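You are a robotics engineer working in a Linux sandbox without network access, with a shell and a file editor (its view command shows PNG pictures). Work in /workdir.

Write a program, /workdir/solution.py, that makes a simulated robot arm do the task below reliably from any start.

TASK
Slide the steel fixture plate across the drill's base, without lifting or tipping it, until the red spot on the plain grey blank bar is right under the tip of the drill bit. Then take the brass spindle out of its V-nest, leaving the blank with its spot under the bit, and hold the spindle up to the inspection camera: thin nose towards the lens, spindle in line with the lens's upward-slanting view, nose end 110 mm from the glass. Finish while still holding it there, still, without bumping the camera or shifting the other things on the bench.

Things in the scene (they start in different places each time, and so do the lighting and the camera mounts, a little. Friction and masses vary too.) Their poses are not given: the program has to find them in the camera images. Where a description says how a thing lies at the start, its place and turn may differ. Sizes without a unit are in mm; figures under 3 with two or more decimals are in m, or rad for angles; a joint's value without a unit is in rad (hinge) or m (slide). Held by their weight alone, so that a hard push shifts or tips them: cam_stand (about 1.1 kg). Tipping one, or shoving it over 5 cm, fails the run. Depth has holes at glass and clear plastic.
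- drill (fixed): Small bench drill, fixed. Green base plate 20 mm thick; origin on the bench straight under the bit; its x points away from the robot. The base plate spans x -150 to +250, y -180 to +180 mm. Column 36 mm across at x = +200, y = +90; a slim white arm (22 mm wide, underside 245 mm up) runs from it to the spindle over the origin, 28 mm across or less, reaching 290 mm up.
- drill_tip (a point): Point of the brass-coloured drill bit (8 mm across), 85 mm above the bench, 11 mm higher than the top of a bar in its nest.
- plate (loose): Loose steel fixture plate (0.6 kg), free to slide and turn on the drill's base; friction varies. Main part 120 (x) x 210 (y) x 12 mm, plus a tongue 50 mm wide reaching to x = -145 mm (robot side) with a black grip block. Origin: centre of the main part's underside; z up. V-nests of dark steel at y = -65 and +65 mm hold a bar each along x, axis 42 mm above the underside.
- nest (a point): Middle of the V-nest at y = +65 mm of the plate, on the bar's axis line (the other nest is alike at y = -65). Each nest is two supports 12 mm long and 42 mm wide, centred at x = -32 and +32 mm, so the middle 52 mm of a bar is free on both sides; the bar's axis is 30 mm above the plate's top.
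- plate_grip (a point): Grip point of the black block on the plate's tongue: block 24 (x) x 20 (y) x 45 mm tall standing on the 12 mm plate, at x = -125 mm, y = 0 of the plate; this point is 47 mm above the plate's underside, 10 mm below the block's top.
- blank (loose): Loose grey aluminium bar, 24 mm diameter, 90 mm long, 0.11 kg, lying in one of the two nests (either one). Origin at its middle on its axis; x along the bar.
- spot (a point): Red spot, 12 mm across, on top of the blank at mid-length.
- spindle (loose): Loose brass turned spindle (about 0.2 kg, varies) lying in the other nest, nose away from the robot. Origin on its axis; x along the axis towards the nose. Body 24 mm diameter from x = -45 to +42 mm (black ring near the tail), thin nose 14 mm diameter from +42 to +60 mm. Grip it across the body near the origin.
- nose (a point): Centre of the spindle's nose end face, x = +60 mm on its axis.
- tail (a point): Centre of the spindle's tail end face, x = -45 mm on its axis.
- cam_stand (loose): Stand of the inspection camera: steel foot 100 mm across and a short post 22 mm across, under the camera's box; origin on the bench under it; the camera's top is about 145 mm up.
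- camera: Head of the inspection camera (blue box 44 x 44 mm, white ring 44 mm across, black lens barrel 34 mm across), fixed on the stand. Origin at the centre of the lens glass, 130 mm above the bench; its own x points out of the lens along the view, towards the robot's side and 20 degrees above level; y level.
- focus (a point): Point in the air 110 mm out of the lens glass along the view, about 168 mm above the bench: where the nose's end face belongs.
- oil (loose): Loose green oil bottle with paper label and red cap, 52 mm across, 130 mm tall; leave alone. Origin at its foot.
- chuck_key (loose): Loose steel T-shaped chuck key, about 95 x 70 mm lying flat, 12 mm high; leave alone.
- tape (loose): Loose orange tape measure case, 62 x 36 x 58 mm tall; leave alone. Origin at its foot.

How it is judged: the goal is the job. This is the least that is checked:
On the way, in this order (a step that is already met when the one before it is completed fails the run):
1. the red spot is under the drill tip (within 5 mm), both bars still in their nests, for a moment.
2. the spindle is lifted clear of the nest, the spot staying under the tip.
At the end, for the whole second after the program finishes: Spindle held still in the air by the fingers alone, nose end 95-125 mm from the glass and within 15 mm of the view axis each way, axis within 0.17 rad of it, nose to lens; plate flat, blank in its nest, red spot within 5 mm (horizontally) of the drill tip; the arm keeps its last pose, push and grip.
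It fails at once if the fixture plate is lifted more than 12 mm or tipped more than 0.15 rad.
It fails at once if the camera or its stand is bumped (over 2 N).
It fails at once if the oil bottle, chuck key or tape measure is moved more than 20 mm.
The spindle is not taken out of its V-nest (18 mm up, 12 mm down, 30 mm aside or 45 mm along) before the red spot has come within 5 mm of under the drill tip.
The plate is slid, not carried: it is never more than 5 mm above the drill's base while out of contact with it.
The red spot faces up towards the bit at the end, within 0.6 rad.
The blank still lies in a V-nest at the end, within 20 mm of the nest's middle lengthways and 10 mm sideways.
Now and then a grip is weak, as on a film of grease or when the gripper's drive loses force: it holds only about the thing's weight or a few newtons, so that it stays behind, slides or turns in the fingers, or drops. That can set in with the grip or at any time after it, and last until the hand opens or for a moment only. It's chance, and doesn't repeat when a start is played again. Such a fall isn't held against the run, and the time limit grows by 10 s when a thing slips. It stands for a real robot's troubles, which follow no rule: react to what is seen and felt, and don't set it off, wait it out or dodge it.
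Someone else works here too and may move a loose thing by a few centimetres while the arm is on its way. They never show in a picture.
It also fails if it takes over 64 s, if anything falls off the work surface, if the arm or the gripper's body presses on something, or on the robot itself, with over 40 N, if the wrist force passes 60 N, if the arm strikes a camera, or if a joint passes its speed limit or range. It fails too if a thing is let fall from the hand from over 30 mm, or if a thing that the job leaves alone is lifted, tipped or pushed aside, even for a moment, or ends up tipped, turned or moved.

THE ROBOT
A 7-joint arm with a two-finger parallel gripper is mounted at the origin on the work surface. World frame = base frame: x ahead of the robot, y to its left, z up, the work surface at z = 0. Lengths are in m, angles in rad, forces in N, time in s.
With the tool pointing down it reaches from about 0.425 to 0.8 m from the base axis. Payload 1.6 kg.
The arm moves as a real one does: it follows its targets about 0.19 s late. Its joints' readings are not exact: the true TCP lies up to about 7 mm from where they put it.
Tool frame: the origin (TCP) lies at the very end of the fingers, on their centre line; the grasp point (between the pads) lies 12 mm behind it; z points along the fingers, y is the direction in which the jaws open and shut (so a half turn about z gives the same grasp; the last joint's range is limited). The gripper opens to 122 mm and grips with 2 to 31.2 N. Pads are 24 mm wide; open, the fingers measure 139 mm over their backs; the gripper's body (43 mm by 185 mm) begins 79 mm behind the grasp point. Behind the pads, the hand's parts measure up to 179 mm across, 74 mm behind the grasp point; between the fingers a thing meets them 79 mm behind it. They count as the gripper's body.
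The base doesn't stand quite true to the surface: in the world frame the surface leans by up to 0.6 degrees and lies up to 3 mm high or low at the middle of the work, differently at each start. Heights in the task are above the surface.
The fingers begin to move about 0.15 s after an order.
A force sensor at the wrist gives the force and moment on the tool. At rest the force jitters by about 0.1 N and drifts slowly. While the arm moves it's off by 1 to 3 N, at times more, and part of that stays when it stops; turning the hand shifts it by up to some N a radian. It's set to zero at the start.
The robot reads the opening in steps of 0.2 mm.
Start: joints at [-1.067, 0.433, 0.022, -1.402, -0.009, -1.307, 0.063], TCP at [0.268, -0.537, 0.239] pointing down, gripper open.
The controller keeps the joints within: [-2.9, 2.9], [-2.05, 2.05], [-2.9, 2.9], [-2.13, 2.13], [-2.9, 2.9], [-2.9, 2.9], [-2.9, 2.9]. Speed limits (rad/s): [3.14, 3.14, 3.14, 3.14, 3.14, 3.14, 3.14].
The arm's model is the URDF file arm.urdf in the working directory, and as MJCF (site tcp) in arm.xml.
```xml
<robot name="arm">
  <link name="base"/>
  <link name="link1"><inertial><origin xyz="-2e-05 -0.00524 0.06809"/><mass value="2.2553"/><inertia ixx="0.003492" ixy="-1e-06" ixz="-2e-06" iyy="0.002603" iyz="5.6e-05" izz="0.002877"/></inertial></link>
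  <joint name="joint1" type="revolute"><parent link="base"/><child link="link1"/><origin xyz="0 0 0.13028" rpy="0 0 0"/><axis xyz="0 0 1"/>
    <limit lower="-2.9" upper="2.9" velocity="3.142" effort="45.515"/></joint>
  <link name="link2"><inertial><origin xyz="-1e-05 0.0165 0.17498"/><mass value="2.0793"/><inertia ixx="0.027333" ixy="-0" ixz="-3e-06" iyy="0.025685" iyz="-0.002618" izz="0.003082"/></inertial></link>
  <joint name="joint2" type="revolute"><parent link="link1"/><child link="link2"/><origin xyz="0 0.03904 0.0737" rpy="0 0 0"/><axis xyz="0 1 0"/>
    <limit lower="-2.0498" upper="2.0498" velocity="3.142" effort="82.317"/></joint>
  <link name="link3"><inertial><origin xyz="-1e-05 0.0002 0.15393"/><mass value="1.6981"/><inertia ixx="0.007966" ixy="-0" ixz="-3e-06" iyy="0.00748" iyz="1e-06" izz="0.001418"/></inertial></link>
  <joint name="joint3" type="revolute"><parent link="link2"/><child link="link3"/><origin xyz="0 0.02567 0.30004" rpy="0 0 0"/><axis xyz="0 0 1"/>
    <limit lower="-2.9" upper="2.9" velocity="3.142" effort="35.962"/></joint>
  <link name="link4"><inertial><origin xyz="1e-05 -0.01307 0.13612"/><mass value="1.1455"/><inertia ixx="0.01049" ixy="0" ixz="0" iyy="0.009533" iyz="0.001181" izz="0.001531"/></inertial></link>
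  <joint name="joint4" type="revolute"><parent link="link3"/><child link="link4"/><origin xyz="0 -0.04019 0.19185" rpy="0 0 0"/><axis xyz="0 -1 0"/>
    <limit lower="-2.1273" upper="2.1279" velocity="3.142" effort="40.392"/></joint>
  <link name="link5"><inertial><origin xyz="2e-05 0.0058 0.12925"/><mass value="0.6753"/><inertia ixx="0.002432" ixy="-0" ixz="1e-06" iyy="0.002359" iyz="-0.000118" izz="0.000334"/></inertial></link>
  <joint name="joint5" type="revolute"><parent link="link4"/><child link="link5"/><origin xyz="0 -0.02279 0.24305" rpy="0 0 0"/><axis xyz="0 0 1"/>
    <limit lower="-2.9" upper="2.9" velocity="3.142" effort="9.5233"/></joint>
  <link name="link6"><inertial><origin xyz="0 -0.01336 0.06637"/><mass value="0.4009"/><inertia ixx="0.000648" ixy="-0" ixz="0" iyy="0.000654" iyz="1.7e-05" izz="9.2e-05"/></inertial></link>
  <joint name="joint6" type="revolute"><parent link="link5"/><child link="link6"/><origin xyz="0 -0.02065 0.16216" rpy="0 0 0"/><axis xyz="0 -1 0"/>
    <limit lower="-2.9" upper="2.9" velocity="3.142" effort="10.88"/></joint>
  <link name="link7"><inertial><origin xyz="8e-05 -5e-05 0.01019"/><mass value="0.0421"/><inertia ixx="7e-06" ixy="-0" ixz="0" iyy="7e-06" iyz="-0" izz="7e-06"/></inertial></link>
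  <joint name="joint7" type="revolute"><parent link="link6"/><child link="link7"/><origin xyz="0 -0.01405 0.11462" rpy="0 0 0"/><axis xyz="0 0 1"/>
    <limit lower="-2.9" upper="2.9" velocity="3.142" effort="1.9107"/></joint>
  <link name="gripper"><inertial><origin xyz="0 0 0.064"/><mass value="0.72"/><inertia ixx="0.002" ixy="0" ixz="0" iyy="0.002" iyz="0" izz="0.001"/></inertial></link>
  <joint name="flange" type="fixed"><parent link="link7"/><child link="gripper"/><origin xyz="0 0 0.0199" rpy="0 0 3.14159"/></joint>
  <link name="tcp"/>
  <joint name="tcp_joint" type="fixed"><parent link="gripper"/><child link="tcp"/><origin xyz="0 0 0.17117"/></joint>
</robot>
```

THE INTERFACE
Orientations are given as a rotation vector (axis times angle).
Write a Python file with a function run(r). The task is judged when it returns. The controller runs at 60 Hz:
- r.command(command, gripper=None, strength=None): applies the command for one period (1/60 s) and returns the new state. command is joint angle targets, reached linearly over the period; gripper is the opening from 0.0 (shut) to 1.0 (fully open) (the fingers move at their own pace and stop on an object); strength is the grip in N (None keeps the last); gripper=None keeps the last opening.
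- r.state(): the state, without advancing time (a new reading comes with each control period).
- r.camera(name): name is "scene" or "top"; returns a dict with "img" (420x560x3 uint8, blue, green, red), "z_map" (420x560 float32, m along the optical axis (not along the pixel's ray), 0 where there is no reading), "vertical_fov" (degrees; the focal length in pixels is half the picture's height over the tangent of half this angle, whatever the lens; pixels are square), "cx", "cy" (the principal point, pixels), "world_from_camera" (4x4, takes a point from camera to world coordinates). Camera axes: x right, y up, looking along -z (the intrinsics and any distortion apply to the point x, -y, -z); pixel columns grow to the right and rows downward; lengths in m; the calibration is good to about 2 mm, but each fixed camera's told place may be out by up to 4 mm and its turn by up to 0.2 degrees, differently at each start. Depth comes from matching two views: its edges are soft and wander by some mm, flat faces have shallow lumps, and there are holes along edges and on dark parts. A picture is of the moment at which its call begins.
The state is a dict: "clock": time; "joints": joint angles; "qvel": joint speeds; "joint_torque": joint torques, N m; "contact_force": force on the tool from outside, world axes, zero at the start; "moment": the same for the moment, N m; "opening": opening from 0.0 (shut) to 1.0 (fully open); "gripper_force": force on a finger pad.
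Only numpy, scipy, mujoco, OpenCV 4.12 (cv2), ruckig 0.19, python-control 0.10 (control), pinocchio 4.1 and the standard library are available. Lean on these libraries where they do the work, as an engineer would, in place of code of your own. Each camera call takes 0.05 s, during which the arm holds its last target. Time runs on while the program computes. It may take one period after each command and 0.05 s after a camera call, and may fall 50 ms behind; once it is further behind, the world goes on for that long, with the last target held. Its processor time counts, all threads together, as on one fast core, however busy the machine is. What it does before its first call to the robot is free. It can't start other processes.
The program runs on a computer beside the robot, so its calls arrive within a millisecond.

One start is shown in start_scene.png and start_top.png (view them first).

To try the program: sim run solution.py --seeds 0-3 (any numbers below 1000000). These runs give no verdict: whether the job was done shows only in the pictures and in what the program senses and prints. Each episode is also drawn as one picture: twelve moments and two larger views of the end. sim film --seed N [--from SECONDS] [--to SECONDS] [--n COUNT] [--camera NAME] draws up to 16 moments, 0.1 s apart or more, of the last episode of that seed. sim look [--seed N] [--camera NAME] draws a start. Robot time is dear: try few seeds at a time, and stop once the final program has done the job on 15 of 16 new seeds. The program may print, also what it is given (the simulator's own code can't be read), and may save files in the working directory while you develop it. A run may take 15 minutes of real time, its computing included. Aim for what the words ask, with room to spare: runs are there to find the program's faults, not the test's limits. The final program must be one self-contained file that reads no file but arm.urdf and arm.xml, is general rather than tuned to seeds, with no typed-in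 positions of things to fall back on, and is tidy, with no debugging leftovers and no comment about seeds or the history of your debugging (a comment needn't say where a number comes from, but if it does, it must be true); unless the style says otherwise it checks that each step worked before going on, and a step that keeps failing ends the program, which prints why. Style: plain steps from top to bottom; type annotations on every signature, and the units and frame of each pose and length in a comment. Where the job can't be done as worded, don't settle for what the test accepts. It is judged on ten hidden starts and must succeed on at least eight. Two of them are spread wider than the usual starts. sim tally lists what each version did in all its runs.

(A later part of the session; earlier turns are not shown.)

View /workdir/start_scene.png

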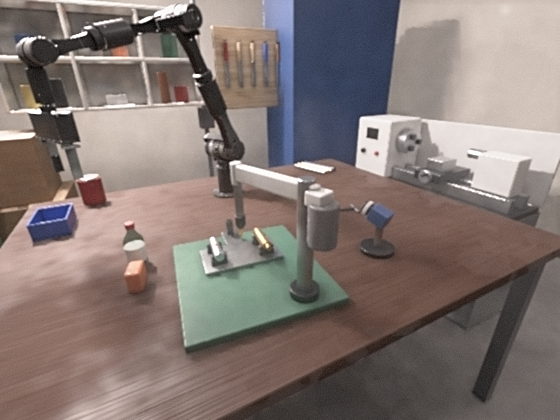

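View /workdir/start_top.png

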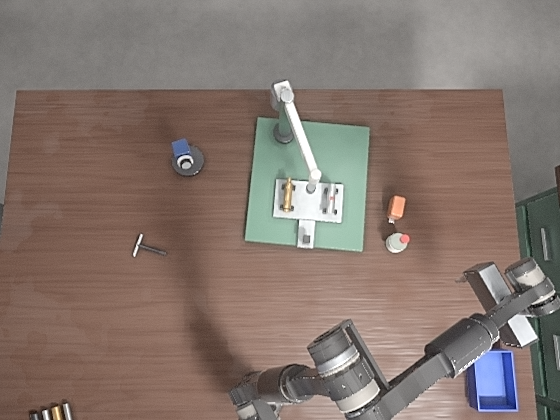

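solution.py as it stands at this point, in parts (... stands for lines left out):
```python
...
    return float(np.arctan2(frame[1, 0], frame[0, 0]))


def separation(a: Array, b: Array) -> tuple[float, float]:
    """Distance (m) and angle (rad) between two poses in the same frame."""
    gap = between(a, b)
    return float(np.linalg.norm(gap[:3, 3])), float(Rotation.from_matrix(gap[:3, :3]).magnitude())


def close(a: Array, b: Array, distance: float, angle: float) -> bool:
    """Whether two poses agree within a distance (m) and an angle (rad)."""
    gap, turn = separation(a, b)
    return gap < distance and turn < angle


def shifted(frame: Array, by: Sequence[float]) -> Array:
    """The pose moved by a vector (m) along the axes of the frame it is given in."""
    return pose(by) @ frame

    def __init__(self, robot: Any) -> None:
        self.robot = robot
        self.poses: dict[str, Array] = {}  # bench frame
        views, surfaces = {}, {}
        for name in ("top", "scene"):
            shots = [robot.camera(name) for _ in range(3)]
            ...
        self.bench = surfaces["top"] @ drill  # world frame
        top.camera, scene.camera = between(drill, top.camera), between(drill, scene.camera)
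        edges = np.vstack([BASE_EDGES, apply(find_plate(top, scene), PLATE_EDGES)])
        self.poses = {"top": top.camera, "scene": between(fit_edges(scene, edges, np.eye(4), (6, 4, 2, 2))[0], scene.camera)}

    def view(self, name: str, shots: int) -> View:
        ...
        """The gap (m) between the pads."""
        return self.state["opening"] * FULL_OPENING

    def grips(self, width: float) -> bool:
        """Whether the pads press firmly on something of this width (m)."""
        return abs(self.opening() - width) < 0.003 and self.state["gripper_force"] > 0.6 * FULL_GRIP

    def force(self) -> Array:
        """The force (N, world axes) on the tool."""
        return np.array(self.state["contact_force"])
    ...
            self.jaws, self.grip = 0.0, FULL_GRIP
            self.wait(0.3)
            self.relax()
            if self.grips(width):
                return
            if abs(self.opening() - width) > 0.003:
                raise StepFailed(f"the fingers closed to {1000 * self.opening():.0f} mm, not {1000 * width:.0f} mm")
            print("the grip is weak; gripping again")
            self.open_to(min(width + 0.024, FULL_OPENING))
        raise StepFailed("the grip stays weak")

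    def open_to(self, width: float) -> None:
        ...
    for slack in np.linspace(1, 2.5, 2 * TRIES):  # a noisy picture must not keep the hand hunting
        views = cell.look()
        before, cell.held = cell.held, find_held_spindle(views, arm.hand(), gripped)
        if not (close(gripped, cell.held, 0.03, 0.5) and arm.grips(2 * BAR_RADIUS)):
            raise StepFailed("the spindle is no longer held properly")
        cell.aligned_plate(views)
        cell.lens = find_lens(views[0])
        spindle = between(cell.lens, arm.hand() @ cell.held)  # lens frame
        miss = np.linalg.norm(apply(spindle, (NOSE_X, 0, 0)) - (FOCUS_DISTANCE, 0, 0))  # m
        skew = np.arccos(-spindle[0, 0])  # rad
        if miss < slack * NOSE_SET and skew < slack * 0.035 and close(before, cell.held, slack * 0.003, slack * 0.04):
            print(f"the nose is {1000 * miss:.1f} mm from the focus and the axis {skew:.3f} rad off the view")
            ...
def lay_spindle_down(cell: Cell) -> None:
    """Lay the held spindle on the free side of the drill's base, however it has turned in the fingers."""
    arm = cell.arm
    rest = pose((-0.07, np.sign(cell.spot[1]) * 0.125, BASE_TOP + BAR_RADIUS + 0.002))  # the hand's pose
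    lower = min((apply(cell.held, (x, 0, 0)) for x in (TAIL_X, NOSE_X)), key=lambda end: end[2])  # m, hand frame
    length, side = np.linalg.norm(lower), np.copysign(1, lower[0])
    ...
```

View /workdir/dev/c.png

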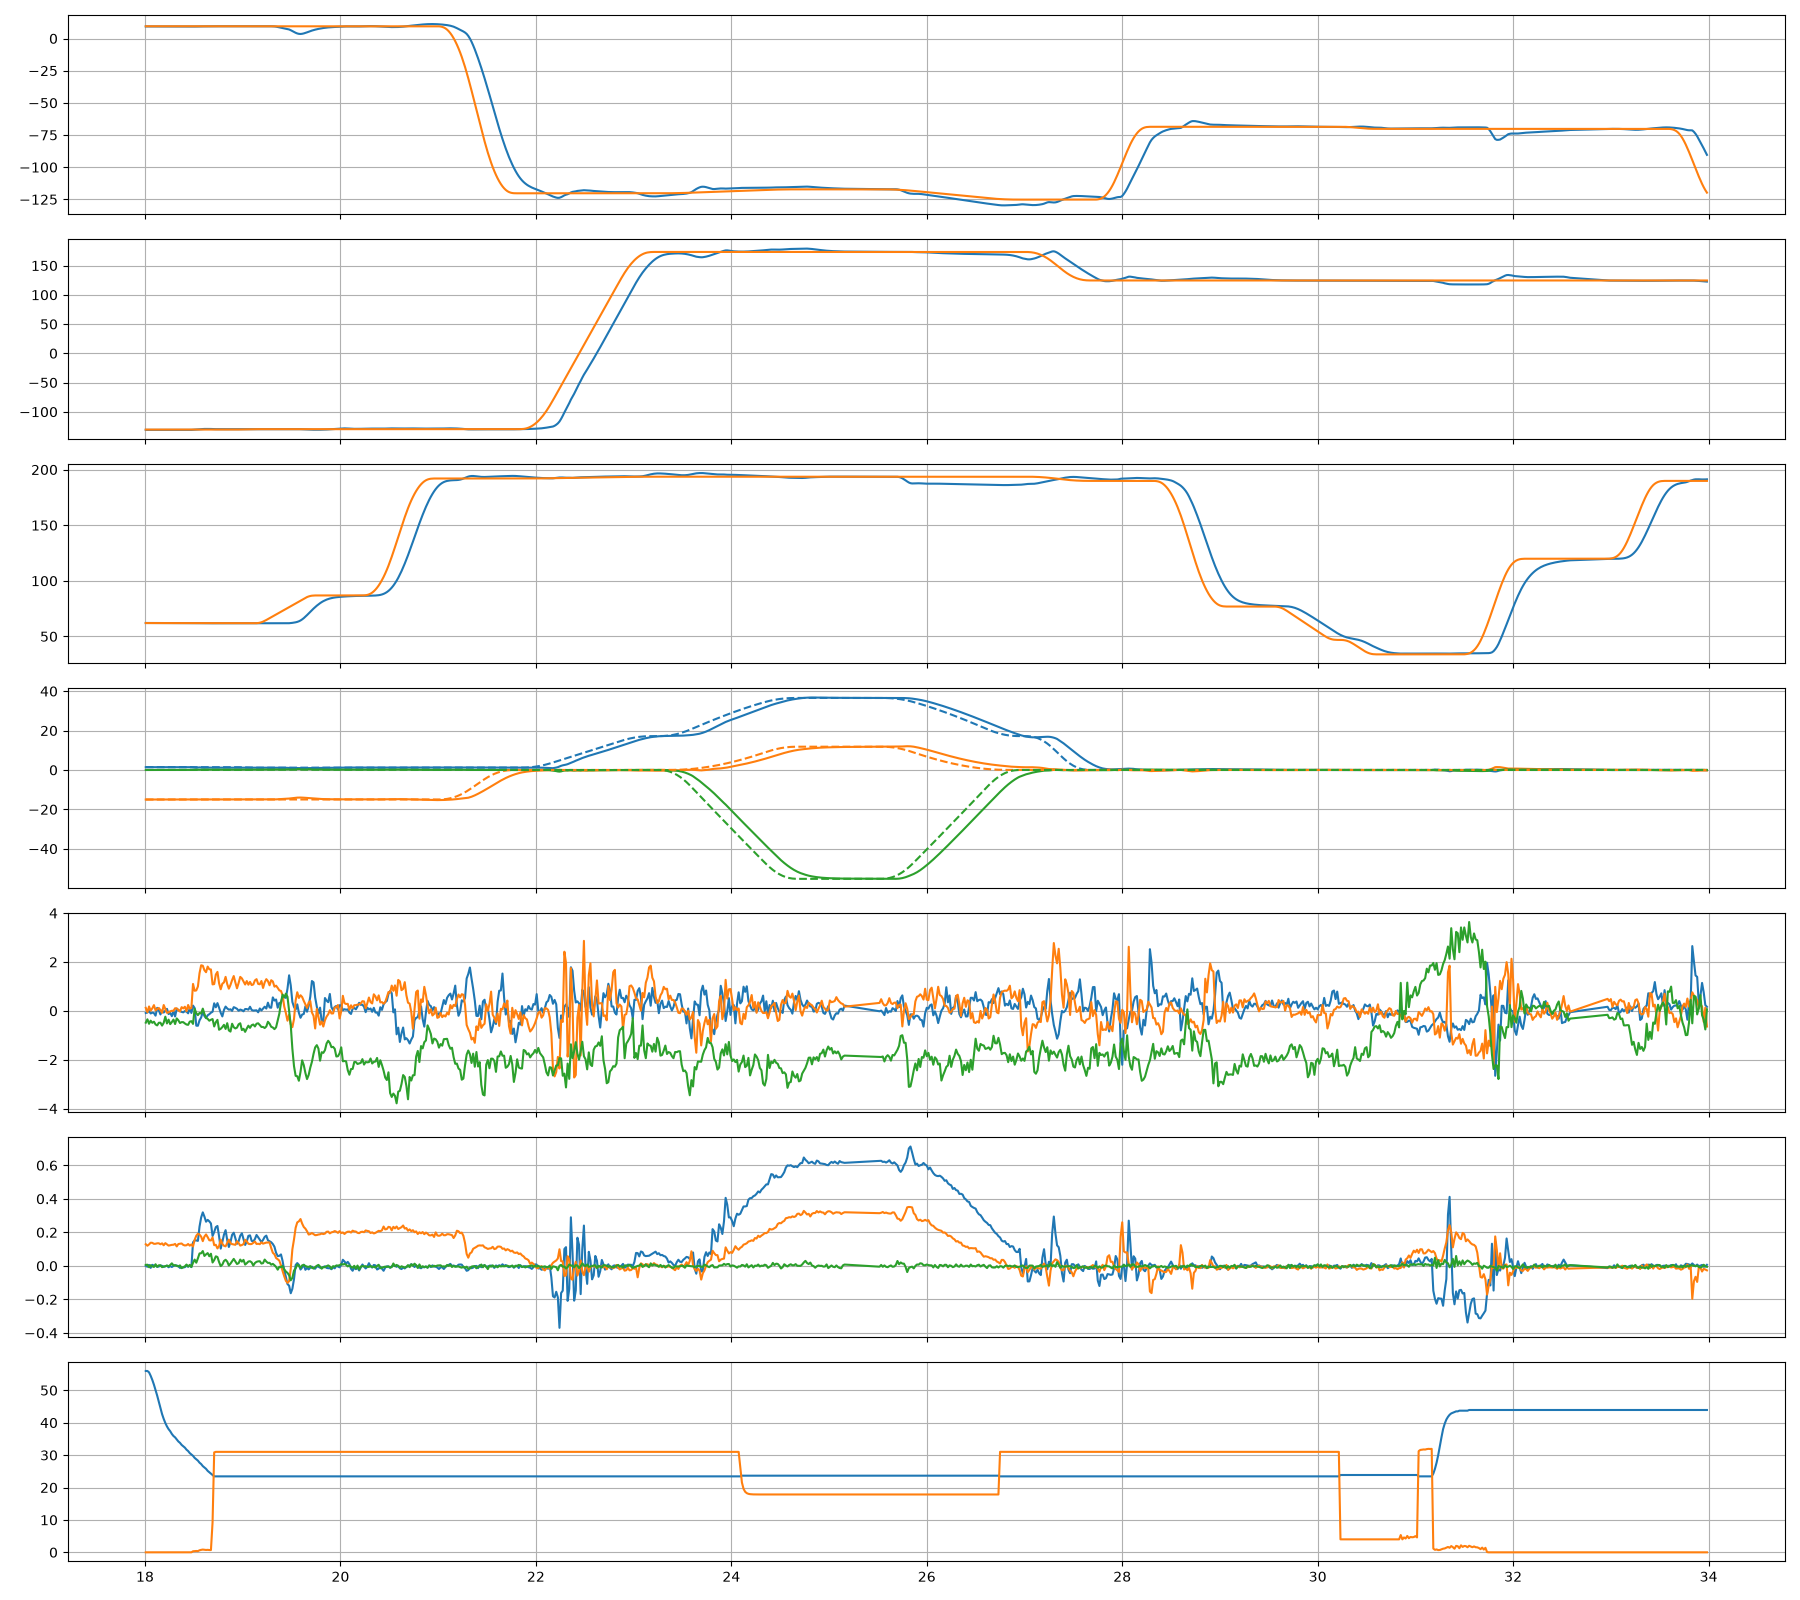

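```bash
cd /workdir; python - <<'E'
s=open('solution.py').read()
def rep(a,b):
    global s
    assert s.count(a)==1,a;s=s.replace(a,b)
def between_(a,b,new):
    global s
    i=s.index(a);j=s.index(b,i) if b else len(s);s=s[:i]+new+s[j:]
rep('''        if not (close(gripped, cell.held, 0.03, 0.5) and arm.grips(2 * BAR_RADIUS)):
            raise StepFailed("the spindle is no longer held properly")''','''        if not close(gripped, cell.held, 0.03, 0.5):
            raise StepFailed("the spindle has slid or turned too far in the fingers")''')
between_("    def grips(","    def force(","")
rep('''            if self.grips(width):
                return
            if abs(self.opening() - width) > 0.003:
                raise StepFailed(f"the fingers closed to {1000 * self.opening():.0f} mm, not {1000 * width:.0f} mm")
''','''            if abs(self.opening() - width) > 0.003:
                raise StepFailed(f"the fingers closed to {1000 * self.opening():.0f} mm, not {1000 * width:.0f} mm")
            if self.state["gripper_force"] > 0.6 * FULL_GRIP:
                return
''')
rep("np.arccos(-spindle[0, 0])","np.arccos(min(-spindle[0, 0], 1))")
rep("BASE_TOP + BAR_RADIUS + 0.002))  # the hand's pose","BASE_TOP + BAR_RADIUS + 0.003))  # the hand's pose")
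between_("def separation","def shifted",'''def separation(a: Array, b: Array) -> tuple[float, float]:
    """Distance (m) and angle (rad) between two poses in the same frame."""
    gap = between(a, b)
    return float(np.linalg.norm(gap[:3, 3])), float(Rotation.from_matrix(gap[:3, :3]).magnitude())


def close(a: Array, b: Array, distance: float, angle: float) -> bool:
    """Whether two poses in the same frame agree within a distance (m) and an angle (rad)."""
    gap, turn = separation(a, b)
    return gap < distance and turn < angle


''')
rep("        self.poses: dict[str, Array] = {}  # bench frame\n","")
rep('''        self.poses = {"top": top.camera, "scene": between(fit_edges(scene, edges, np.eye(4), (6, 4, 2, 2))[0], scene.camera)}''','''        misplacement = fit_edges(scene, edges, np.eye(4), (6, 4, 2, 2))[0]
        self.poses = {"top": top.camera, "scene": between(misplacement, scene.camera)}  # bench frame''')
open('solution.py','w').write(s)
E
sed -n '/^# -* the arm/,$p' solution.py; awk 'length>120{print FILENAME": "FNR": "length}' solution.py; wc -l solution.py
```

```bash
cd /workdir; cat > dev/sv.txt <<'E'

np.set_printoptions(precision=0,suppress=True)
def run(r):
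    import pickle
    c=survey(r);v=c.cameras.look();p=c.plate(v);n=c.spindle_nest(p);s=find_nested_spindle(v,n);block_grasp(c,p)
    xy=lambda T:np.r_[T[:2,3]*1e3,np.degrees(yaw_of(T))]
    print('drill',xy(c.cameras.bench),'plate',xy(p),fit_edges(v[0],PLATE_EDGES,p,(2,))[1],'spot',c.spot[:2]*1e3,'sp',None if s is None else xy(between(n,s)),'loose',xy(between(n,find_loose_spindle(v))),'lens',xy(c.lens),xy(between(c.lens,find_lens(v[0]))))
    im=cv2.resize(v[0].bgr.astype(np.uint8),None,fx=3,fy=3,interpolation=cv2.INTER_CUBIC)
    for P in [apply(p,PLATE_EDGES[::3,0]),BASE_EDGES[::4,0],np.array([[0,0,.29],apply(p,c.spot)]),apply(c.lens,np.array([[x,0,0] for x in np.arange(0,.12,.02)])),apply(c.lens,np.array([[x,y,.021] for x in(-.025,-.081) for y in(-.021,.021)]))]:
        for u in v[0].project(P)[0]:cv2.circle(im,tuple(int(round(k)) for k in (u+.5)*3-.5),1,(0,255,255),-1)
    cv2.imwrite(f'dev/sv_{int(c.cameras.bench[0,3]*1e5)}.png',im[270:790,300:1180])
E
cat solution.py dev/sv.txt > dev/w2.py; sim run dev/w2.py --seeds 100-111 | grep -E "drill|Error|Failed|stopped"; python -c "
import cv2,glob,numpy as np
I=[cv2.resize(cv2.imread(f),None,fx=.8,fy=.8,interpolation=cv2.INTER_AREA) for f in glob.glob('dev/sv_*.png')];I+=[0*I[0]]*(12-len(I))
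cv2.imwrite('dev/a.png',np.vstack([np.hstack(I[i:i+3]) for i in range(0,12,3)]))"
```

View /workdir/dev/a.png

```text
# ---------------------------------------------------------------- the arm

class Arm:
    """Moves the hand through poses in the bench frame."""

    def __init__(self, robot: Any, bench: Array) -> None:
        self.robot = robot
        self.model = mujoco.MjModel.from_xml_path("arm.xml")
        self.data = mujoco.MjData(self.model)
        self.limits = self.model.jnt_range[:, 1] - 0.03  # rad, either way
        self.bench = bench  # the bench's pose in the frame of the joint readings
        self.state = robot.state()
        self.command = np.array(self.state["joints"])  # rad
        self.jaws, self.grip = FULL_OPENING, FULL_GRIP  # m, N
        self.carrying = False

    def hand_at(self, joints: Array) -> Array:
        """The hand's pose at given joint angles (rad)."""
        self.data.qpos[:] = joints
        mujoco.mj_kinematics(self.model, self.data)
        tcp = np.eye(4)
        tcp[:3, :3], tcp[:3, 3] = self.data.site("tcp").xmat.reshape(3, 3), self.data.site("tcp").xpos
        return between(self.bench, tcp @ np.linalg.inv(TCP_IN_HAND))

    def hand(self) -> Array:
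        """The hand's measured pose."""
        return self.hand_at(self.robot.state()["joints"])

    def target(self) -> Array:
        """The hand's commanded pose."""
        return self.hand_at(self.command)

    def opening(self) -> float:
        """The gap (m) between the pads."""
        return self.state["opening"] * FULL_OPENING

    def force(self) -> Array:
        """The force (N, world axes) on the tool."""
        return np.array(self.state["contact_force"])

    def correct(self, seen: Array) -> None:
        """Take up the difference between the hand's pose as seen and as the joints give it."""
        self.bench = self.bench @ pose(self.hand()[:3, 3] - seen[:3, 3])

    def solve(self, hand: Array, joints: Array) -> Array:
        """Joint angles (rad) near the given ones for a hand pose; the elbow is slow to swing sideways."""
        goal, jacobian = self.bench @ hand @ TCP_IN_HAND, np.zeros((6, 7))
        freedom = np.array([1, 1, 0.02, 1, 1, 1, 1])
        for _ in range(3):
            tcp = self.bench @ self.hand_at(joints) @ TCP_IN_HAND
            mujoco.mj_comPos(self.model, self.data)
            mujoco.mj_jacSite(self.model, self.data, jacobian[:3], jacobian[3:], self.model.site("tcp").id)
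            error = np.r_[goal[:3, 3] - tcp[:3, 3], cv2.Rodrigues(goal[:3, :3] @ tcp[:3, :3].T)[0].ravel()]
            step = freedom * (jacobian.T @ np.linalg.solve(jacobian * freedom @ jacobian.T + 1e-5 * np.eye(6), error))
            joints = np.clip(joints + step, -self.limits, self.limits)
        return joints

    def reaches(self, way: Sequence[Array]) -> bool:
        """Whether the hand can follow straight moves through these poses, clear of the joint limits."""
        joints = self.command
        for goal in way:
            for hand in blend(self.hand_at(joints), goal, np.linspace(0.1, 1, 10)):
                joints = self.solve(hand, joints)
            if not close(self.hand_at(joints), goal, 0.001, 0.01) or np.any(np.abs(joints) > self.limits - 0.015):
                return False
        return True

    def tick(self, joints: Array) -> None:
        """Head for joint angles (rad) for one period, at no more than 2 rad/s."""
        step = joints - self.command
        self.command = self.command + step / max(1.0, np.abs(step).max() / (2 * PERIOD))
        self.state = self.robot.command(self.command, self.jaws / FULL_OPENING, self.grip)
        if self.carrying and self.opening() < 1.5 * BAR_RADIUS:
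            self.carrying = False
            raise StepFailed("the spindle slipped out of the fingers")

    def wait(self, seconds: float) -> None:
        """Hold the target."""
        for _ in range(round(seconds / PERIOD)):
            self.tick(self.command)

    def move(self, goal: Array, speed: float = 0.3, touch: float = 20.0) -> bool:
        """Move straight to a pose at up to `speed` (m/s); stop and return False on a push of `touch` (N)."""
        start, rest = self.target(), self.force()
        distance, angle = separation(start, goal)
        length = max(distance, 0.3 * angle)  # m, a turn counting as the wrist's swing
        if length < 0.0003:
            return True
        limits, profile = ruckig.InputParameter(1), ruckig.Trajectory(1)
        limits.target_position = [length]
        limits.max_velocity, limits.max_acceleration, limits.max_jerk = [speed], [0.4 + 2 * speed], [10.0]
        ruckig.Ruckig(1).calculate(limits, profile)
        times = np.linspace(0, profile.duration, int(profile.duration / PERIOD) + 2)[1:]
        for hand in blend(start, goal, np.array([profile.at_time(t)[0][0] for t in times]) / length):
            self.tick(self.solve(hand, self.command))
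            if np.linalg.norm(self.force() - rest) > touch:
                self.relax()
                return False
        return True

    def follow(self, way: Sequence[Array], speed: float = 0.5) -> None:
        """Move through poses in free space, at up to `speed` (m/s), and come to rest."""
        for goal in way:
            if not self.move(goal, speed):
                raise StepFailed("the hand ran into something")
        self.wait(0.45)
        if not close(self.target(), way[-1], 0.003, 0.03):
            raise StepFailed("a pose is out of the arm's reach")

    def relax(self) -> None:
        """Bring the target to where the arm is, which takes the spring out of it."""
        for joints in np.linspace(self.command, self.state["joints"], 12)[1:]:
            self.tick(np.clip(joints, -self.limits, self.limits))

    def close_on(self, width: float) -> None:
        """Close gently on something of a given width (m) and grip it; take a fresh grip if it feels weak."""
        for _ in range(TRIES):
            self.grip = 5.0
            while self.jaws > width - 0.004:
                self.jaws -= (0.12 if self.jaws > width + 0.014 else 0.03) * PERIOD
                self.tick(self.command)
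            self.jaws, self.grip = 0.0, FULL_GRIP
            self.wait(0.3)
            self.relax()
            if abs(self.opening() - width) > 0.003:
                raise StepFailed(f"the fingers closed to {1000 * self.opening():.0f} mm, not {1000 * width:.0f} mm")
            if self.state["gripper_force"] > 0.6 * FULL_GRIP:
                return
            print("the grip is weak; gripping again")
            self.open_to(min(width + 0.024, FULL_OPENING))
        raise StepFailed("the grip stays weak")

    def open_to(self, width: float) -> None:
        """Open the jaws to a width (m)."""
        self.carrying = False
        self.jaws, self.grip = width, FULL_GRIP
        self.wait(0.45)


def route(start: Array, goal: Array) -> list[Array]:
    """Hand poses that lead from a start to a goal: up, round the drill by the lane if need be, and down."""
    ends = [shifted(end, (0, 0, max(LANE_Z - end[2, 3], 0))) for end in (start, goal)]
    if close(*ends, 0.04, 0.3):
        return [shifted(start, (0, 0, max(goal[2, 3] - start[2, 3], 0))), goal]
    lane = [pose((LANE_X, end[1, 3], end[2, 3]), np.clip(yaw_of(end), -0.3, 0.3))
            for end in ends if end[0, 3] > LANE_X + 0.05 or (abs(end[1, 3]) < 0.2 and abs(yaw_of(end)) > 0.5)]
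    return [ends[0], *lane, ends[1], goal]


# ---------------------------------------------------------------- the job

@dataclass
class Cell:
    """The robot, its cameras and what is known of the work."""

    arm: Arm
    cameras: Cameras
    spot: Array  # m, plate frame
    lens: Array  # pose, as last seen
    held: Array  # the spindle's pose in the hand frame, while it is carried

    def spot_error(self, plate: Array) -> float:
        """Horizontal distance (m) from the spot to the bit, for a pose of the plate."""
        return float(np.linalg.norm(apply(plate, self.spot)[:2]))

    def spindle_nest(self, plate: Array) -> Array:
        """The pose of the spindle's nest, for a pose of the plate."""
        return plate @ pose((0, -self.spot[1], NEST_Z))

    def look(self) -> tuple[View, View]:
        """Fresh top and scene views, which also correct the hand's position."""
        views = self.cameras.look()
        self.arm.correct(find_hand(views, self.arm.hand()))
        return views

    def plate(self, views: tuple[View, View]) -> Array:
        """The plate's pose, provided that the blank is still in its nest."""
        plate = find_plate(*views)
        pixels, depth = views[0].project(apply(plate, self.spot + [(x, 0, 0) for x in (-0.02, -0.016, -0.012)]))
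        if np.all(sample(views[0].depth, pixels[None], cv2.INTER_NEAREST) > depth + 0.02):
            raise StepFailed("the blank has left its nest")
        return plate

    def aligned_plate(self, views: tuple[View, View]) -> Array:
        """The plate's pose, provided that the spot is still under the bit."""
        plate = self.plate(views)
        if self.spot_error(plate) > SPOT_KEPT:
            raise StepFailed(f"the spot is {1000 * self.spot_error(plate):.1f} mm from under the bit")
        return plate


@dataclass
class Grasp:
    """A way to grip the spindle."""

    hand: Array  # pose in the spindle's frame
    opening: float  # m between the pads on the way down
    by_ends: bool = False  # only good for moving it to where it can be gripped across the body

    def width(self) -> float:
        """The spindle's size (m) between the pads."""
        return NOSE_X - TAIL_X if self.by_ends else 2 * BAR_RADIUS

    def held(self) -> Array:
        """The gripped spindle's pose in the hand frame, its z towards the wrist."""
        spindle = np.linalg.inv(self.hand)
        place = spindle[:3, 3] * (1, self.by_ends, 1)
        return pose(place, yaw_of(spindle), -np.arcsin(spindle[2, 0]))


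def survey(robot: Any) -> Cell:
    """Find the drill, the plate, the spot and the inspection camera while the arm is out of the way."""
    cameras = Cameras(robot)
    top, scene = cameras.look(4)
    return Cell(Arm(robot, cameras.bench), cameras, find_spot(top, find_plate(top, scene)), find_lens(top), np.eye(4))


def plate_goal(cell: Cell, plate: Array) -> Array:
    """The plate's pose with the spot under the bit, turned as now but roughly square to the drill."""
    turned = pose((0, 0, BASE_TOP), np.clip(yaw_of(plate), -0.1, 0.1))
    return shifted(turned, -apply(turned, cell.spot) * (1, 1, 0))


def block_grasp(cell: Cell, plate: Array) -> Array:
    """The hand's pose on the block: upright, or leaning away from the robot if the block is too near to it."""
    for lean in np.radians((0, 5, 10, 15, 20)):
        grasp, end = (frame @ pose(BLOCK, pitch=lean) for frame in (plate, plate_goal(cell, plate)))
        if cell.arm.reaches([shifted(grasp, HOVER), grasp, end]):
            return grasp
    raise StepFailed("the plate's block is out of reach")


def grip_block(cell: Cell, plate: Array) -> None:
    """Take hold of the plate's block, looking again on the way in case the plate has been moved."""
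    arm = cell.arm
    arm.jaws = 0.09
    grasp = block_grasp(cell, plate)
    for _ in range(TRIES):
        if not close(arm.target(), grasp, 0.015, 0.2):
            arm.follow(route(arm.target(), shifted(grasp, HOVER)))
            grasp = block_grasp(cell, cell.plate(cell.look()))
            arm.move(shifted(grasp, HOVER))
        arm.follow([grasp], 0.12)
        grasp = block_grasp(cell, cell.plate(cell.look()))
        if close(arm.hand(), grasp, 0.005, 0.1):
            arm.close_on(BLOCK_WIDTH)
            return
    raise StepFailed("the hand cannot be lined up with the block")


def drag_plate(cell: Cell, unloaded: float) -> None:
    """Steer the held plate by sight until the spot is under the bit; `unloaded` is the free hand's z force (N)."""
    arm = cell.arm
    start = cell.plate(cell.cameras.look(1))
    goal = plate_goal(cell, start)
    first = held = between(arm.hand(), start)  # the plate's pose in the hand frame
    distance, angle = separation(start, goal)
    ticks = int((0.7 + max(distance / 0.045, angle / 0.15)) / PERIOD)
    time = np.minimum(np.arange(ticks + int(3.0 / PERIOD)) / ticks, 1)
    path = blend(start, goal, time ** 2 * (3 - 2 * time))
    creep = np.zeros(3)  # m, hand frame: how far the spot has shifted since the grip
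    lead = np.zeros(3)  # m: how far the target leads against friction, and yields upwards
    press = 0.0  # N on the plate
    for tick, plate in enumerate(path):
        due = path[max(tick - ARM_LAG_TICKS, 0)]
        lead[:2] += 0.8 * PERIOD * (apply(due, cell.spot) - apply(arm.hand() @ held, cell.spot))[:2]
        press += 0.3 * (arm.force()[2] - unloaded - press)
        lead[2] = np.clip(0.0004 * press, -0.003, 0.004)
        creep += 0.08 * (apply(held, cell.spot) - apply(first, cell.spot) - creep)
        arm.tick(arm.solve(shifted(plate @ np.linalg.inv(shifted(first, creep)), lead), arm.command))
        if np.linalg.norm(arm.force()) > 25:
            raise StepFailed("the plate is stuck")
        if (tick + 1) % 15:
            continue
        hand = arm.hand()
        expected = pose((*(hand @ held)[:2, 3], BASE_TOP), yaw_of(hand @ held))
        seen, support = fit_edges(cell.cameras.view("top", 1), PLATE_EDGES, expected, (3, 2))
        held = between(hand, seen)
        if support < 20 or not close(first @ pose(BLOCK), held @ pose(BLOCK), 0.009, 0.12):
            raise StepFailed("the block slipped in the fingers")
        overtime = (tick - ticks - ARM_LAG_TICKS) * PERIOD  # s
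        if overtime > 0 and cell.spot_error(seen) < min(0.0012 + 0.0006 * overtime, SPOT_SET):
            return


def slide_plate(cell: Cell) -> None:
    """Step 1: bring the spot under the bit, and check it with the plate let go."""
    arm = cell.arm
    plate = cell.plate(cell.cameras.look())
    if cell.spot_error(plate) < SPOT_SET:
        return
    for _ in range(TRIES):
        try:
            unloaded = arm.force()[2]
            grip_block(cell, plate)
            drag_plate(cell, unloaded)
        except StepFailed as trouble:
            print(f"sliding the plate: {trouble}")
        arm.relax()
        arm.open_to(0.06)
        plate = cell.plate(cell.cameras.look())
        print(f"the spot is {1000 * cell.spot_error(plate):.1f} mm from under the bit")
        if cell.spot_error(plate) < SPOT_SET:
            return
    raise StepFailed("the spot could not be brought under the bit")


def showing_poses(cell: Cell, held: Array) -> Iterator[Array]:
    """Hand poses, best first, that put the nose at the focus; `held` is the spindle's pose in the hand frame.

    The hand is rolled about the spindle, away from the drill, so that the top camera sees past it.
    """
    spindle = cell.lens @ pose((FOCUS_DISTANCE + NOSE_X, 0, 0), np.pi)
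    _, y, z = between(spindle, cell.cameras.poses["top"])[:3, 3]  # m, spindle frame
    for aside in np.radians((60, 48, 30)):
        yield spindle @ pose(roll=np.arctan2(-y, z) - np.sign(cell.lens[1, 3]) * aside) @ np.linalg.inv(held)


def crowding(obstacles: Array, hand: Array, opening: float) -> int:
    """How many obstacle points (m) lie in the room that the hand takes, its jaws `opening` (m) apart."""
    points = apply(np.linalg.inv(hand), obstacles)
    points[:, 1] = np.abs(points[:, 1])
    fingers = box_distance(points, (0, opening / 2 + 0.004, 0.04), (0.014, 0.006, 0.048)) < 0
    body = box_distance(points, BODY_CENTRE, BODY_HALF) < 0.022
    return int(fingers.sum() + 10 * body.sum())


def loose_grasps(views: Sequence[View], spindle: Array) -> list[Grasp]:
    """The grasps of a loose spindle that leave room for the hand, the best first."""
    drill = np.vstack([np.linspace(a, b, 150) for a, b in zip(DRILL_SKELETON, DRILL_SKELETON[1:])])
    seen = np.vstack([view.cloud(view.solid()) for view in views])
    seen = seen[(seen[:, 2] > 0.007) & (seen[:, 2] < 0.155) & (np.linalg.norm(seen - spindle[:3, 3], axis=1) < 0.18)]
    obstacles = np.vstack([seen, drill])
    options = []  # place (m, spindle frame), lean and roll (rad), turn (rad), opening (m)
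    for lean, roll in product(np.radians((0, -12, 12, -25, 25)), np.radians((0, -12, 12))):
        options += [((x, 0), lean, roll, 0, opening) for x in (0, 0.015, -0.015, 0.025, -0.025) for opening in (0.056, 0.04)]
    options += [(((TAIL_X + NOSE_X) / 2, y), 0, roll, np.pi / 2, FULL_OPENING)
                for y in (0, 0.006, -0.006) for roll in np.radians((0, -15, 15))]
    ranked = []
    for place, lean, roll, turn, opening in options:
        turned = pose(pitch=lean, roll=roll) @ pose(yaw=turn)
        tips = apply(turned, list(product((-0.012, 0.012), (-opening / 2, opening / 2), (TCP_IN_HAND[2, 3],))))
        rise = 0.002 - BAR_RADIUS - tips[:, 2].min()  # m that keep the fingertips off the surface
        hand = shifted(turned, (*place, rise))
        crowd = crowding(obstacles, spindle @ hand, opening)
        if crowd < 25 and rise < 0.01:
            cost = crowd + 300 * np.linalg.norm(place) + 1200 * rise + 20 * turn
            ranked += [(cost, Grasp(hand @ pose(yaw=flip), opening, turn > 0)) for flip in (0, np.pi)]
    return [grasp for _, grasp in sorted(ranked, key=lambda entry: entry[0])]


def way_to_show(cell: Cell, start: Array, held: Array, before: Sequence[Array] = ()) -> list[Array] | None:
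    """Hand poses from a start to just short of the focus, if the arm can go on there after the poses `before`."""
    for hand in showing_poses(cell, held):
        way = route(start, shifted(hand, 0.015 * cell.lens[:3, 0]))
        if cell.arm.reaches([*before, *way, hand]):
            return way
    return None


def choose_grasp(cell: Cell, spindle: Array, grasps: list[Grasp]) -> Grasp:
    """The first grasp with which the arm reaches the spindle and then the focus."""
    for grasp in grasps:
        hand = spindle @ grasp.hand
        approach = route(cell.arm.target(), shifted(hand, HOVER)) + [hand]
        if cell.arm.reaches(approach) and (grasp.by_ends or way_to_show(cell, hand, grasp.held(), approach)):
            return grasp
    raise StepFailed("the spindle lies where the hand cannot get at it")


def pick_spindle(cell: Cell) -> None:
    """Step 2: grip the spindle where it lies and lift it, the spot staying under the bit."""
    arm = cell.arm
    views = cell.cameras.look()
    nest = cell.spindle_nest(cell.aligned_plate(views))
    spindle = find_nested_spindle(views, nest)
    nested = spindle is not None
    if nested:  # near its centre of mass but between the supports, leaning away from the drill
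        along = np.clip(0.002, *(between(spindle, nest)[0, 3] + np.array([-0.005, 0.005])))
        grasps = [Grasp(pose((along, 0, -0.002), pitch=lean), 0.056) for lean in np.radians((-15, -10, -5, 0))]
    else:
        spindle = find_loose_spindle(views)
        grasps = loose_grasps(views, spindle)
    grasp = choose_grasp(cell, spindle, grasps)

    arm.jaws = grasp.opening
    arm.follow(route(arm.target(), shifted(spindle @ grasp.hand, HOVER)))
    plate = cell.aligned_plate(cell.look())
    if nested:
        spindle = cell.spindle_nest(plate) @ between(nest, spindle)
    hand = spindle @ grasp.hand
    arm.move(shifted(hand, HOVER))
    if not arm.move(hand, 0.05, touch=6.0):
        arm.move(shifted(arm.target(), (0, 0, 0.002)))
    arm.wait(0.35)
    if not close(arm.hand(), hand, 0.01, 0.1):
        raise StepFailed("the fingers met something on the way down to the spindle")
    cell.aligned_plate(cell.cameras.look(1))

    arm.close_on(grasp.width())
    arm.carrying, cell.held = True, grasp.held()
    arm.follow([shifted(arm.target(), (0, 0, 0.025))], 0.05)
    if grasp.by_ends:
        raise StepFailed("it could only be gripped by its ends, and has to be laid down in the open")


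def show_spindle(cell: Cell) -> None:
    """Step 3: bring the nose to the focus, and correct until it is seen to stay there."""
    arm, gripped = cell.arm, cell.held
    way = way_to_show(cell, arm.target(), gripped)
    if way is None:
        raise StepFailed("the inspection camera is out of reach with this grip")
    arm.follow(way, 0.3)
    for slack in np.linspace(1, 2.5, 2 * TRIES):  # a noisy picture must not keep the hand hunting
        views = cell.look()
        before, cell.held = cell.held, find_held_spindle(views, arm.hand(), gripped)
        if not close(gripped, cell.held, 0.03, 0.5):
            raise StepFailed("the spindle has slid or turned too far in the fingers")
        cell.aligned_plate(views)
        cell.lens = find_lens(views[0])
        spindle = between(cell.lens, arm.hand() @ cell.held)  # lens frame
        miss = np.linalg.norm(apply(spindle, (NOSE_X, 0, 0)) - (FOCUS_DISTANCE, 0, 0))  # m
        skew = np.arccos(min(-spindle[0, 0], 1))  # rad
        if miss < slack * NOSE_SET and skew < slack * 0.035 and close(before, cell.held, slack * 0.003, slack * 0.04):
            print(f"the nose is {1000 * miss:.1f} mm from the focus and the axis {skew:.3f} rad off the view")
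            return
        hand = next((hand for hand in showing_poses(cell, cell.held) if arm.reaches([hand])), None)
        if hand is None:
            raise StepFailed("the focus is out of reach with this grip")
        arm.follow([hand], 0.1)
    raise StepFailed("the spindle does not stay at the focus")


def lay_spindle_down(cell: Cell) -> None:
    """Lay the held spindle on the free side of the drill's base, however it has turned in the fingers."""
    arm = cell.arm
    rest = pose((-0.07, np.sign(cell.spot[1]) * 0.125, BASE_TOP + BAR_RADIUS + 0.003))  # the hand's pose
    lower = min((apply(cell.held, (x, 0, 0)) for x in (TAIL_X, NOSE_X)), key=lambda end: end[2])  # m, hand frame
    length, side = np.linalg.norm(lower), np.copysign(1, lower[0])
    slope = max(np.arcsin(-lower[2] / length), 0)
    # The lower end lands first, and the spindle pivots on it between loosened fingers.
    arc = [shifted(rest, (side * length * (1 - np.cos(angle)), 0, length * np.sin(angle)))
           for angle in np.linspace(slope, 0, 2 + int(slope / 0.3))]
    arm.follow(route(arm.target(), shifted(arc[0], (0, 0, 0.03))), 0.3)
    arm.move(arc[0], 0.06, touch=4.0)
    arm.grip = 4.0
    for hand in arc[1:]:
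        arm.move(hand, 0.06, touch=12.0)
    arm.wait(0.4)


def spindle_rests_in_sight(cell: Cell) -> bool:
    """Whether the spindle is in its nest, or comes to rest somewhere in the top camera's full view."""
    before = None
    for _ in range(2 * TRIES):
        views = cell.cameras.look(1)
        try:
            if find_nested_spindle(views, cell.spindle_nest(find_plate(*views))) is not None:
                return True
            spindle = find_loose_spindle(views)
        except StepFailed:
            return False
        if not views[0].sees(apply(spindle, np.linspace((TAIL_X, 0, 0), (NOSE_X, 0, 0), 8))).all():
            return False
        if before is not None and np.linalg.norm(spindle[:3, 3] - before[:3, 3]) < 0.003:
            return True
        before = spindle
        cell.arm.wait(0.3)
    return False


def recover(cell: Cell) -> None:
    """Free the hand and take it to where the cameras can see the spindle at rest."""
    arm = cell.arm
    if arm.carrying:
        try:
            lay_spindle_down(cell)
        except StepFailed as trouble:
            print(f"laying the spindle down: {trouble}")
            if arm.carrying:
                raise
    arm.open_to(min(max(arm.opening() + 0.02, arm.jaws), FULL_OPENING))
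    here = arm.target()
    side = np.copysign(1, here[1, 3])
    lookouts = [shifted(here, (0, 0, max(0.12 - here[2, 3], 0))),
                *(pose((LANE_X - 0.02, y, LANE_Z + 0.04)) for y in (-side * 0.12, side * 0.35, -side * 0.35))]
    for lookout in lookouts:
        way = route(arm.target(), lookout)
        if arm.reaches(way):
            arm.follow(way)
            if spindle_rests_in_sight(cell):
                return
    find_loose_spindle(cell.cameras.look())  # a part of it in sight will have to do


def run(r: Any) -> None:
    """Do the job, starting over from the plate if the spindle slips or the plate is disturbed."""
    cv2.setNumThreads(1)
    try:
        cell = survey(r)
        for _ in range(TRIES):
            slide_plate(cell)
            try:
                pick_spindle(cell)
                show_spindle(cell)
                print("done")
                return
            except StepFailed as trouble:
                print(f"handling the spindle: {trouble}")
            recover(cell)
        raise StepFailed("the spindle could not be held at the focus")
    except StepFailed as trouble:
        print(f"stopped: {trouble}")
solution.py: 302: 122
solution.py: 415: 121
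solution.py: 419: 122
solution.py: 430: 123
solution.py: 809: 125
986 solution.py
```

```text
    drill [581. -99.  -0.] plate [20.  5.  7.] 168 spot [-1. 65.] sp [-1.  0.  0.] loose [-0.  1. -2.] lens [ 116.  335. -151.] [ 0. -0. -0.]
    drill [ 621. -108.    8.] plate [-11.  24.  -2.] 171 spot [ 1. 65.] sp [3. 0. 0.] loose [ 3.  0. -0.] lens [  17.  376. -164.] [ 0. -0. -0.]
    drill [ 521. -173.  -19.] plate [ 6. -3.  1.] 172 spot [-1. 65.] sp [1. 0. 0.] loose [ 155. -166. -168.] lens [ -39.  481. -138.] [-0.  0.  0.]
    drill [ 537. -189.   -1.] plate [ 15. -23.   3.] 165 spot [  1. -65.] sp [1. 0. 0.] loose [ 1. -0. -1.] lens [  55.  531. -145.] [ 0. -0.  0.]
    drill [627.   6.  -4.] plate [-8. 14. -2.] 168 spot [  1. -65.] sp [-0.  0.  0.] loose [-1. -0. -1.] lens [ -33.  351. -147.] [ 0.  0. -0.]
    drill [ 554. -106.   -5.] plate [ -7. -16.   1.] 167 spot [ 2. 65.] sp [1. 0. 0.] loose [ 2.  0. -1.] lens [  15.  415. -152.] [-0. -0. -0.]
    drill [ 574. -123.    3.] plate [ 18. -20.  -5.] 165 spot [-2. 65.] sp [ 0.  0. -0.] loose [ 0.  0. -1.] lens [  -1.  474. -162.] [-0.  0. -0.]
    drill [638.   8.  12.] plate [ -3. -24.   9.] 165 spot [ -2. -65.] sp [-1.  0.  0.] loose [ 0.  0. -2.] lens [ 64. 355. 177.] [ 0. -0. -0.]
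    drill [ 644. -178.   -1.] plate [-14. -23.   7.] 165 spot [ -0. -65.] sp [ 1.  0. -0.] loose [ 1. -0. -1.] lens [ -13.  342. -154.] [ 0. -0. -0.]
    drill [ 608. -179.   -3.] plate [  2. -17.   0.] 161 spot [ 1. 65.] sp [-0.  0. -0.] loose [-0. -0. -0.] lens [  15.  388. -159.] [-0. -0. -0.]
    drill [ 599. -129.   -2.] plate [-14.  21.   3.] 166 spot [-1. 65.] sp [-2.  0.  0.] loose [-1.  1. -0.] lens [   7.  500. -152.] [-0. -0.  0.]
    drill [560. -42.   2.] plate [ 10. -22.   8.] 170 spot [ -1. -65.] sp [-2.  0.  0.] loose [ 1.  1. -1.] lens [  88.  355. -155.] [ 0. -0. -0.]
```

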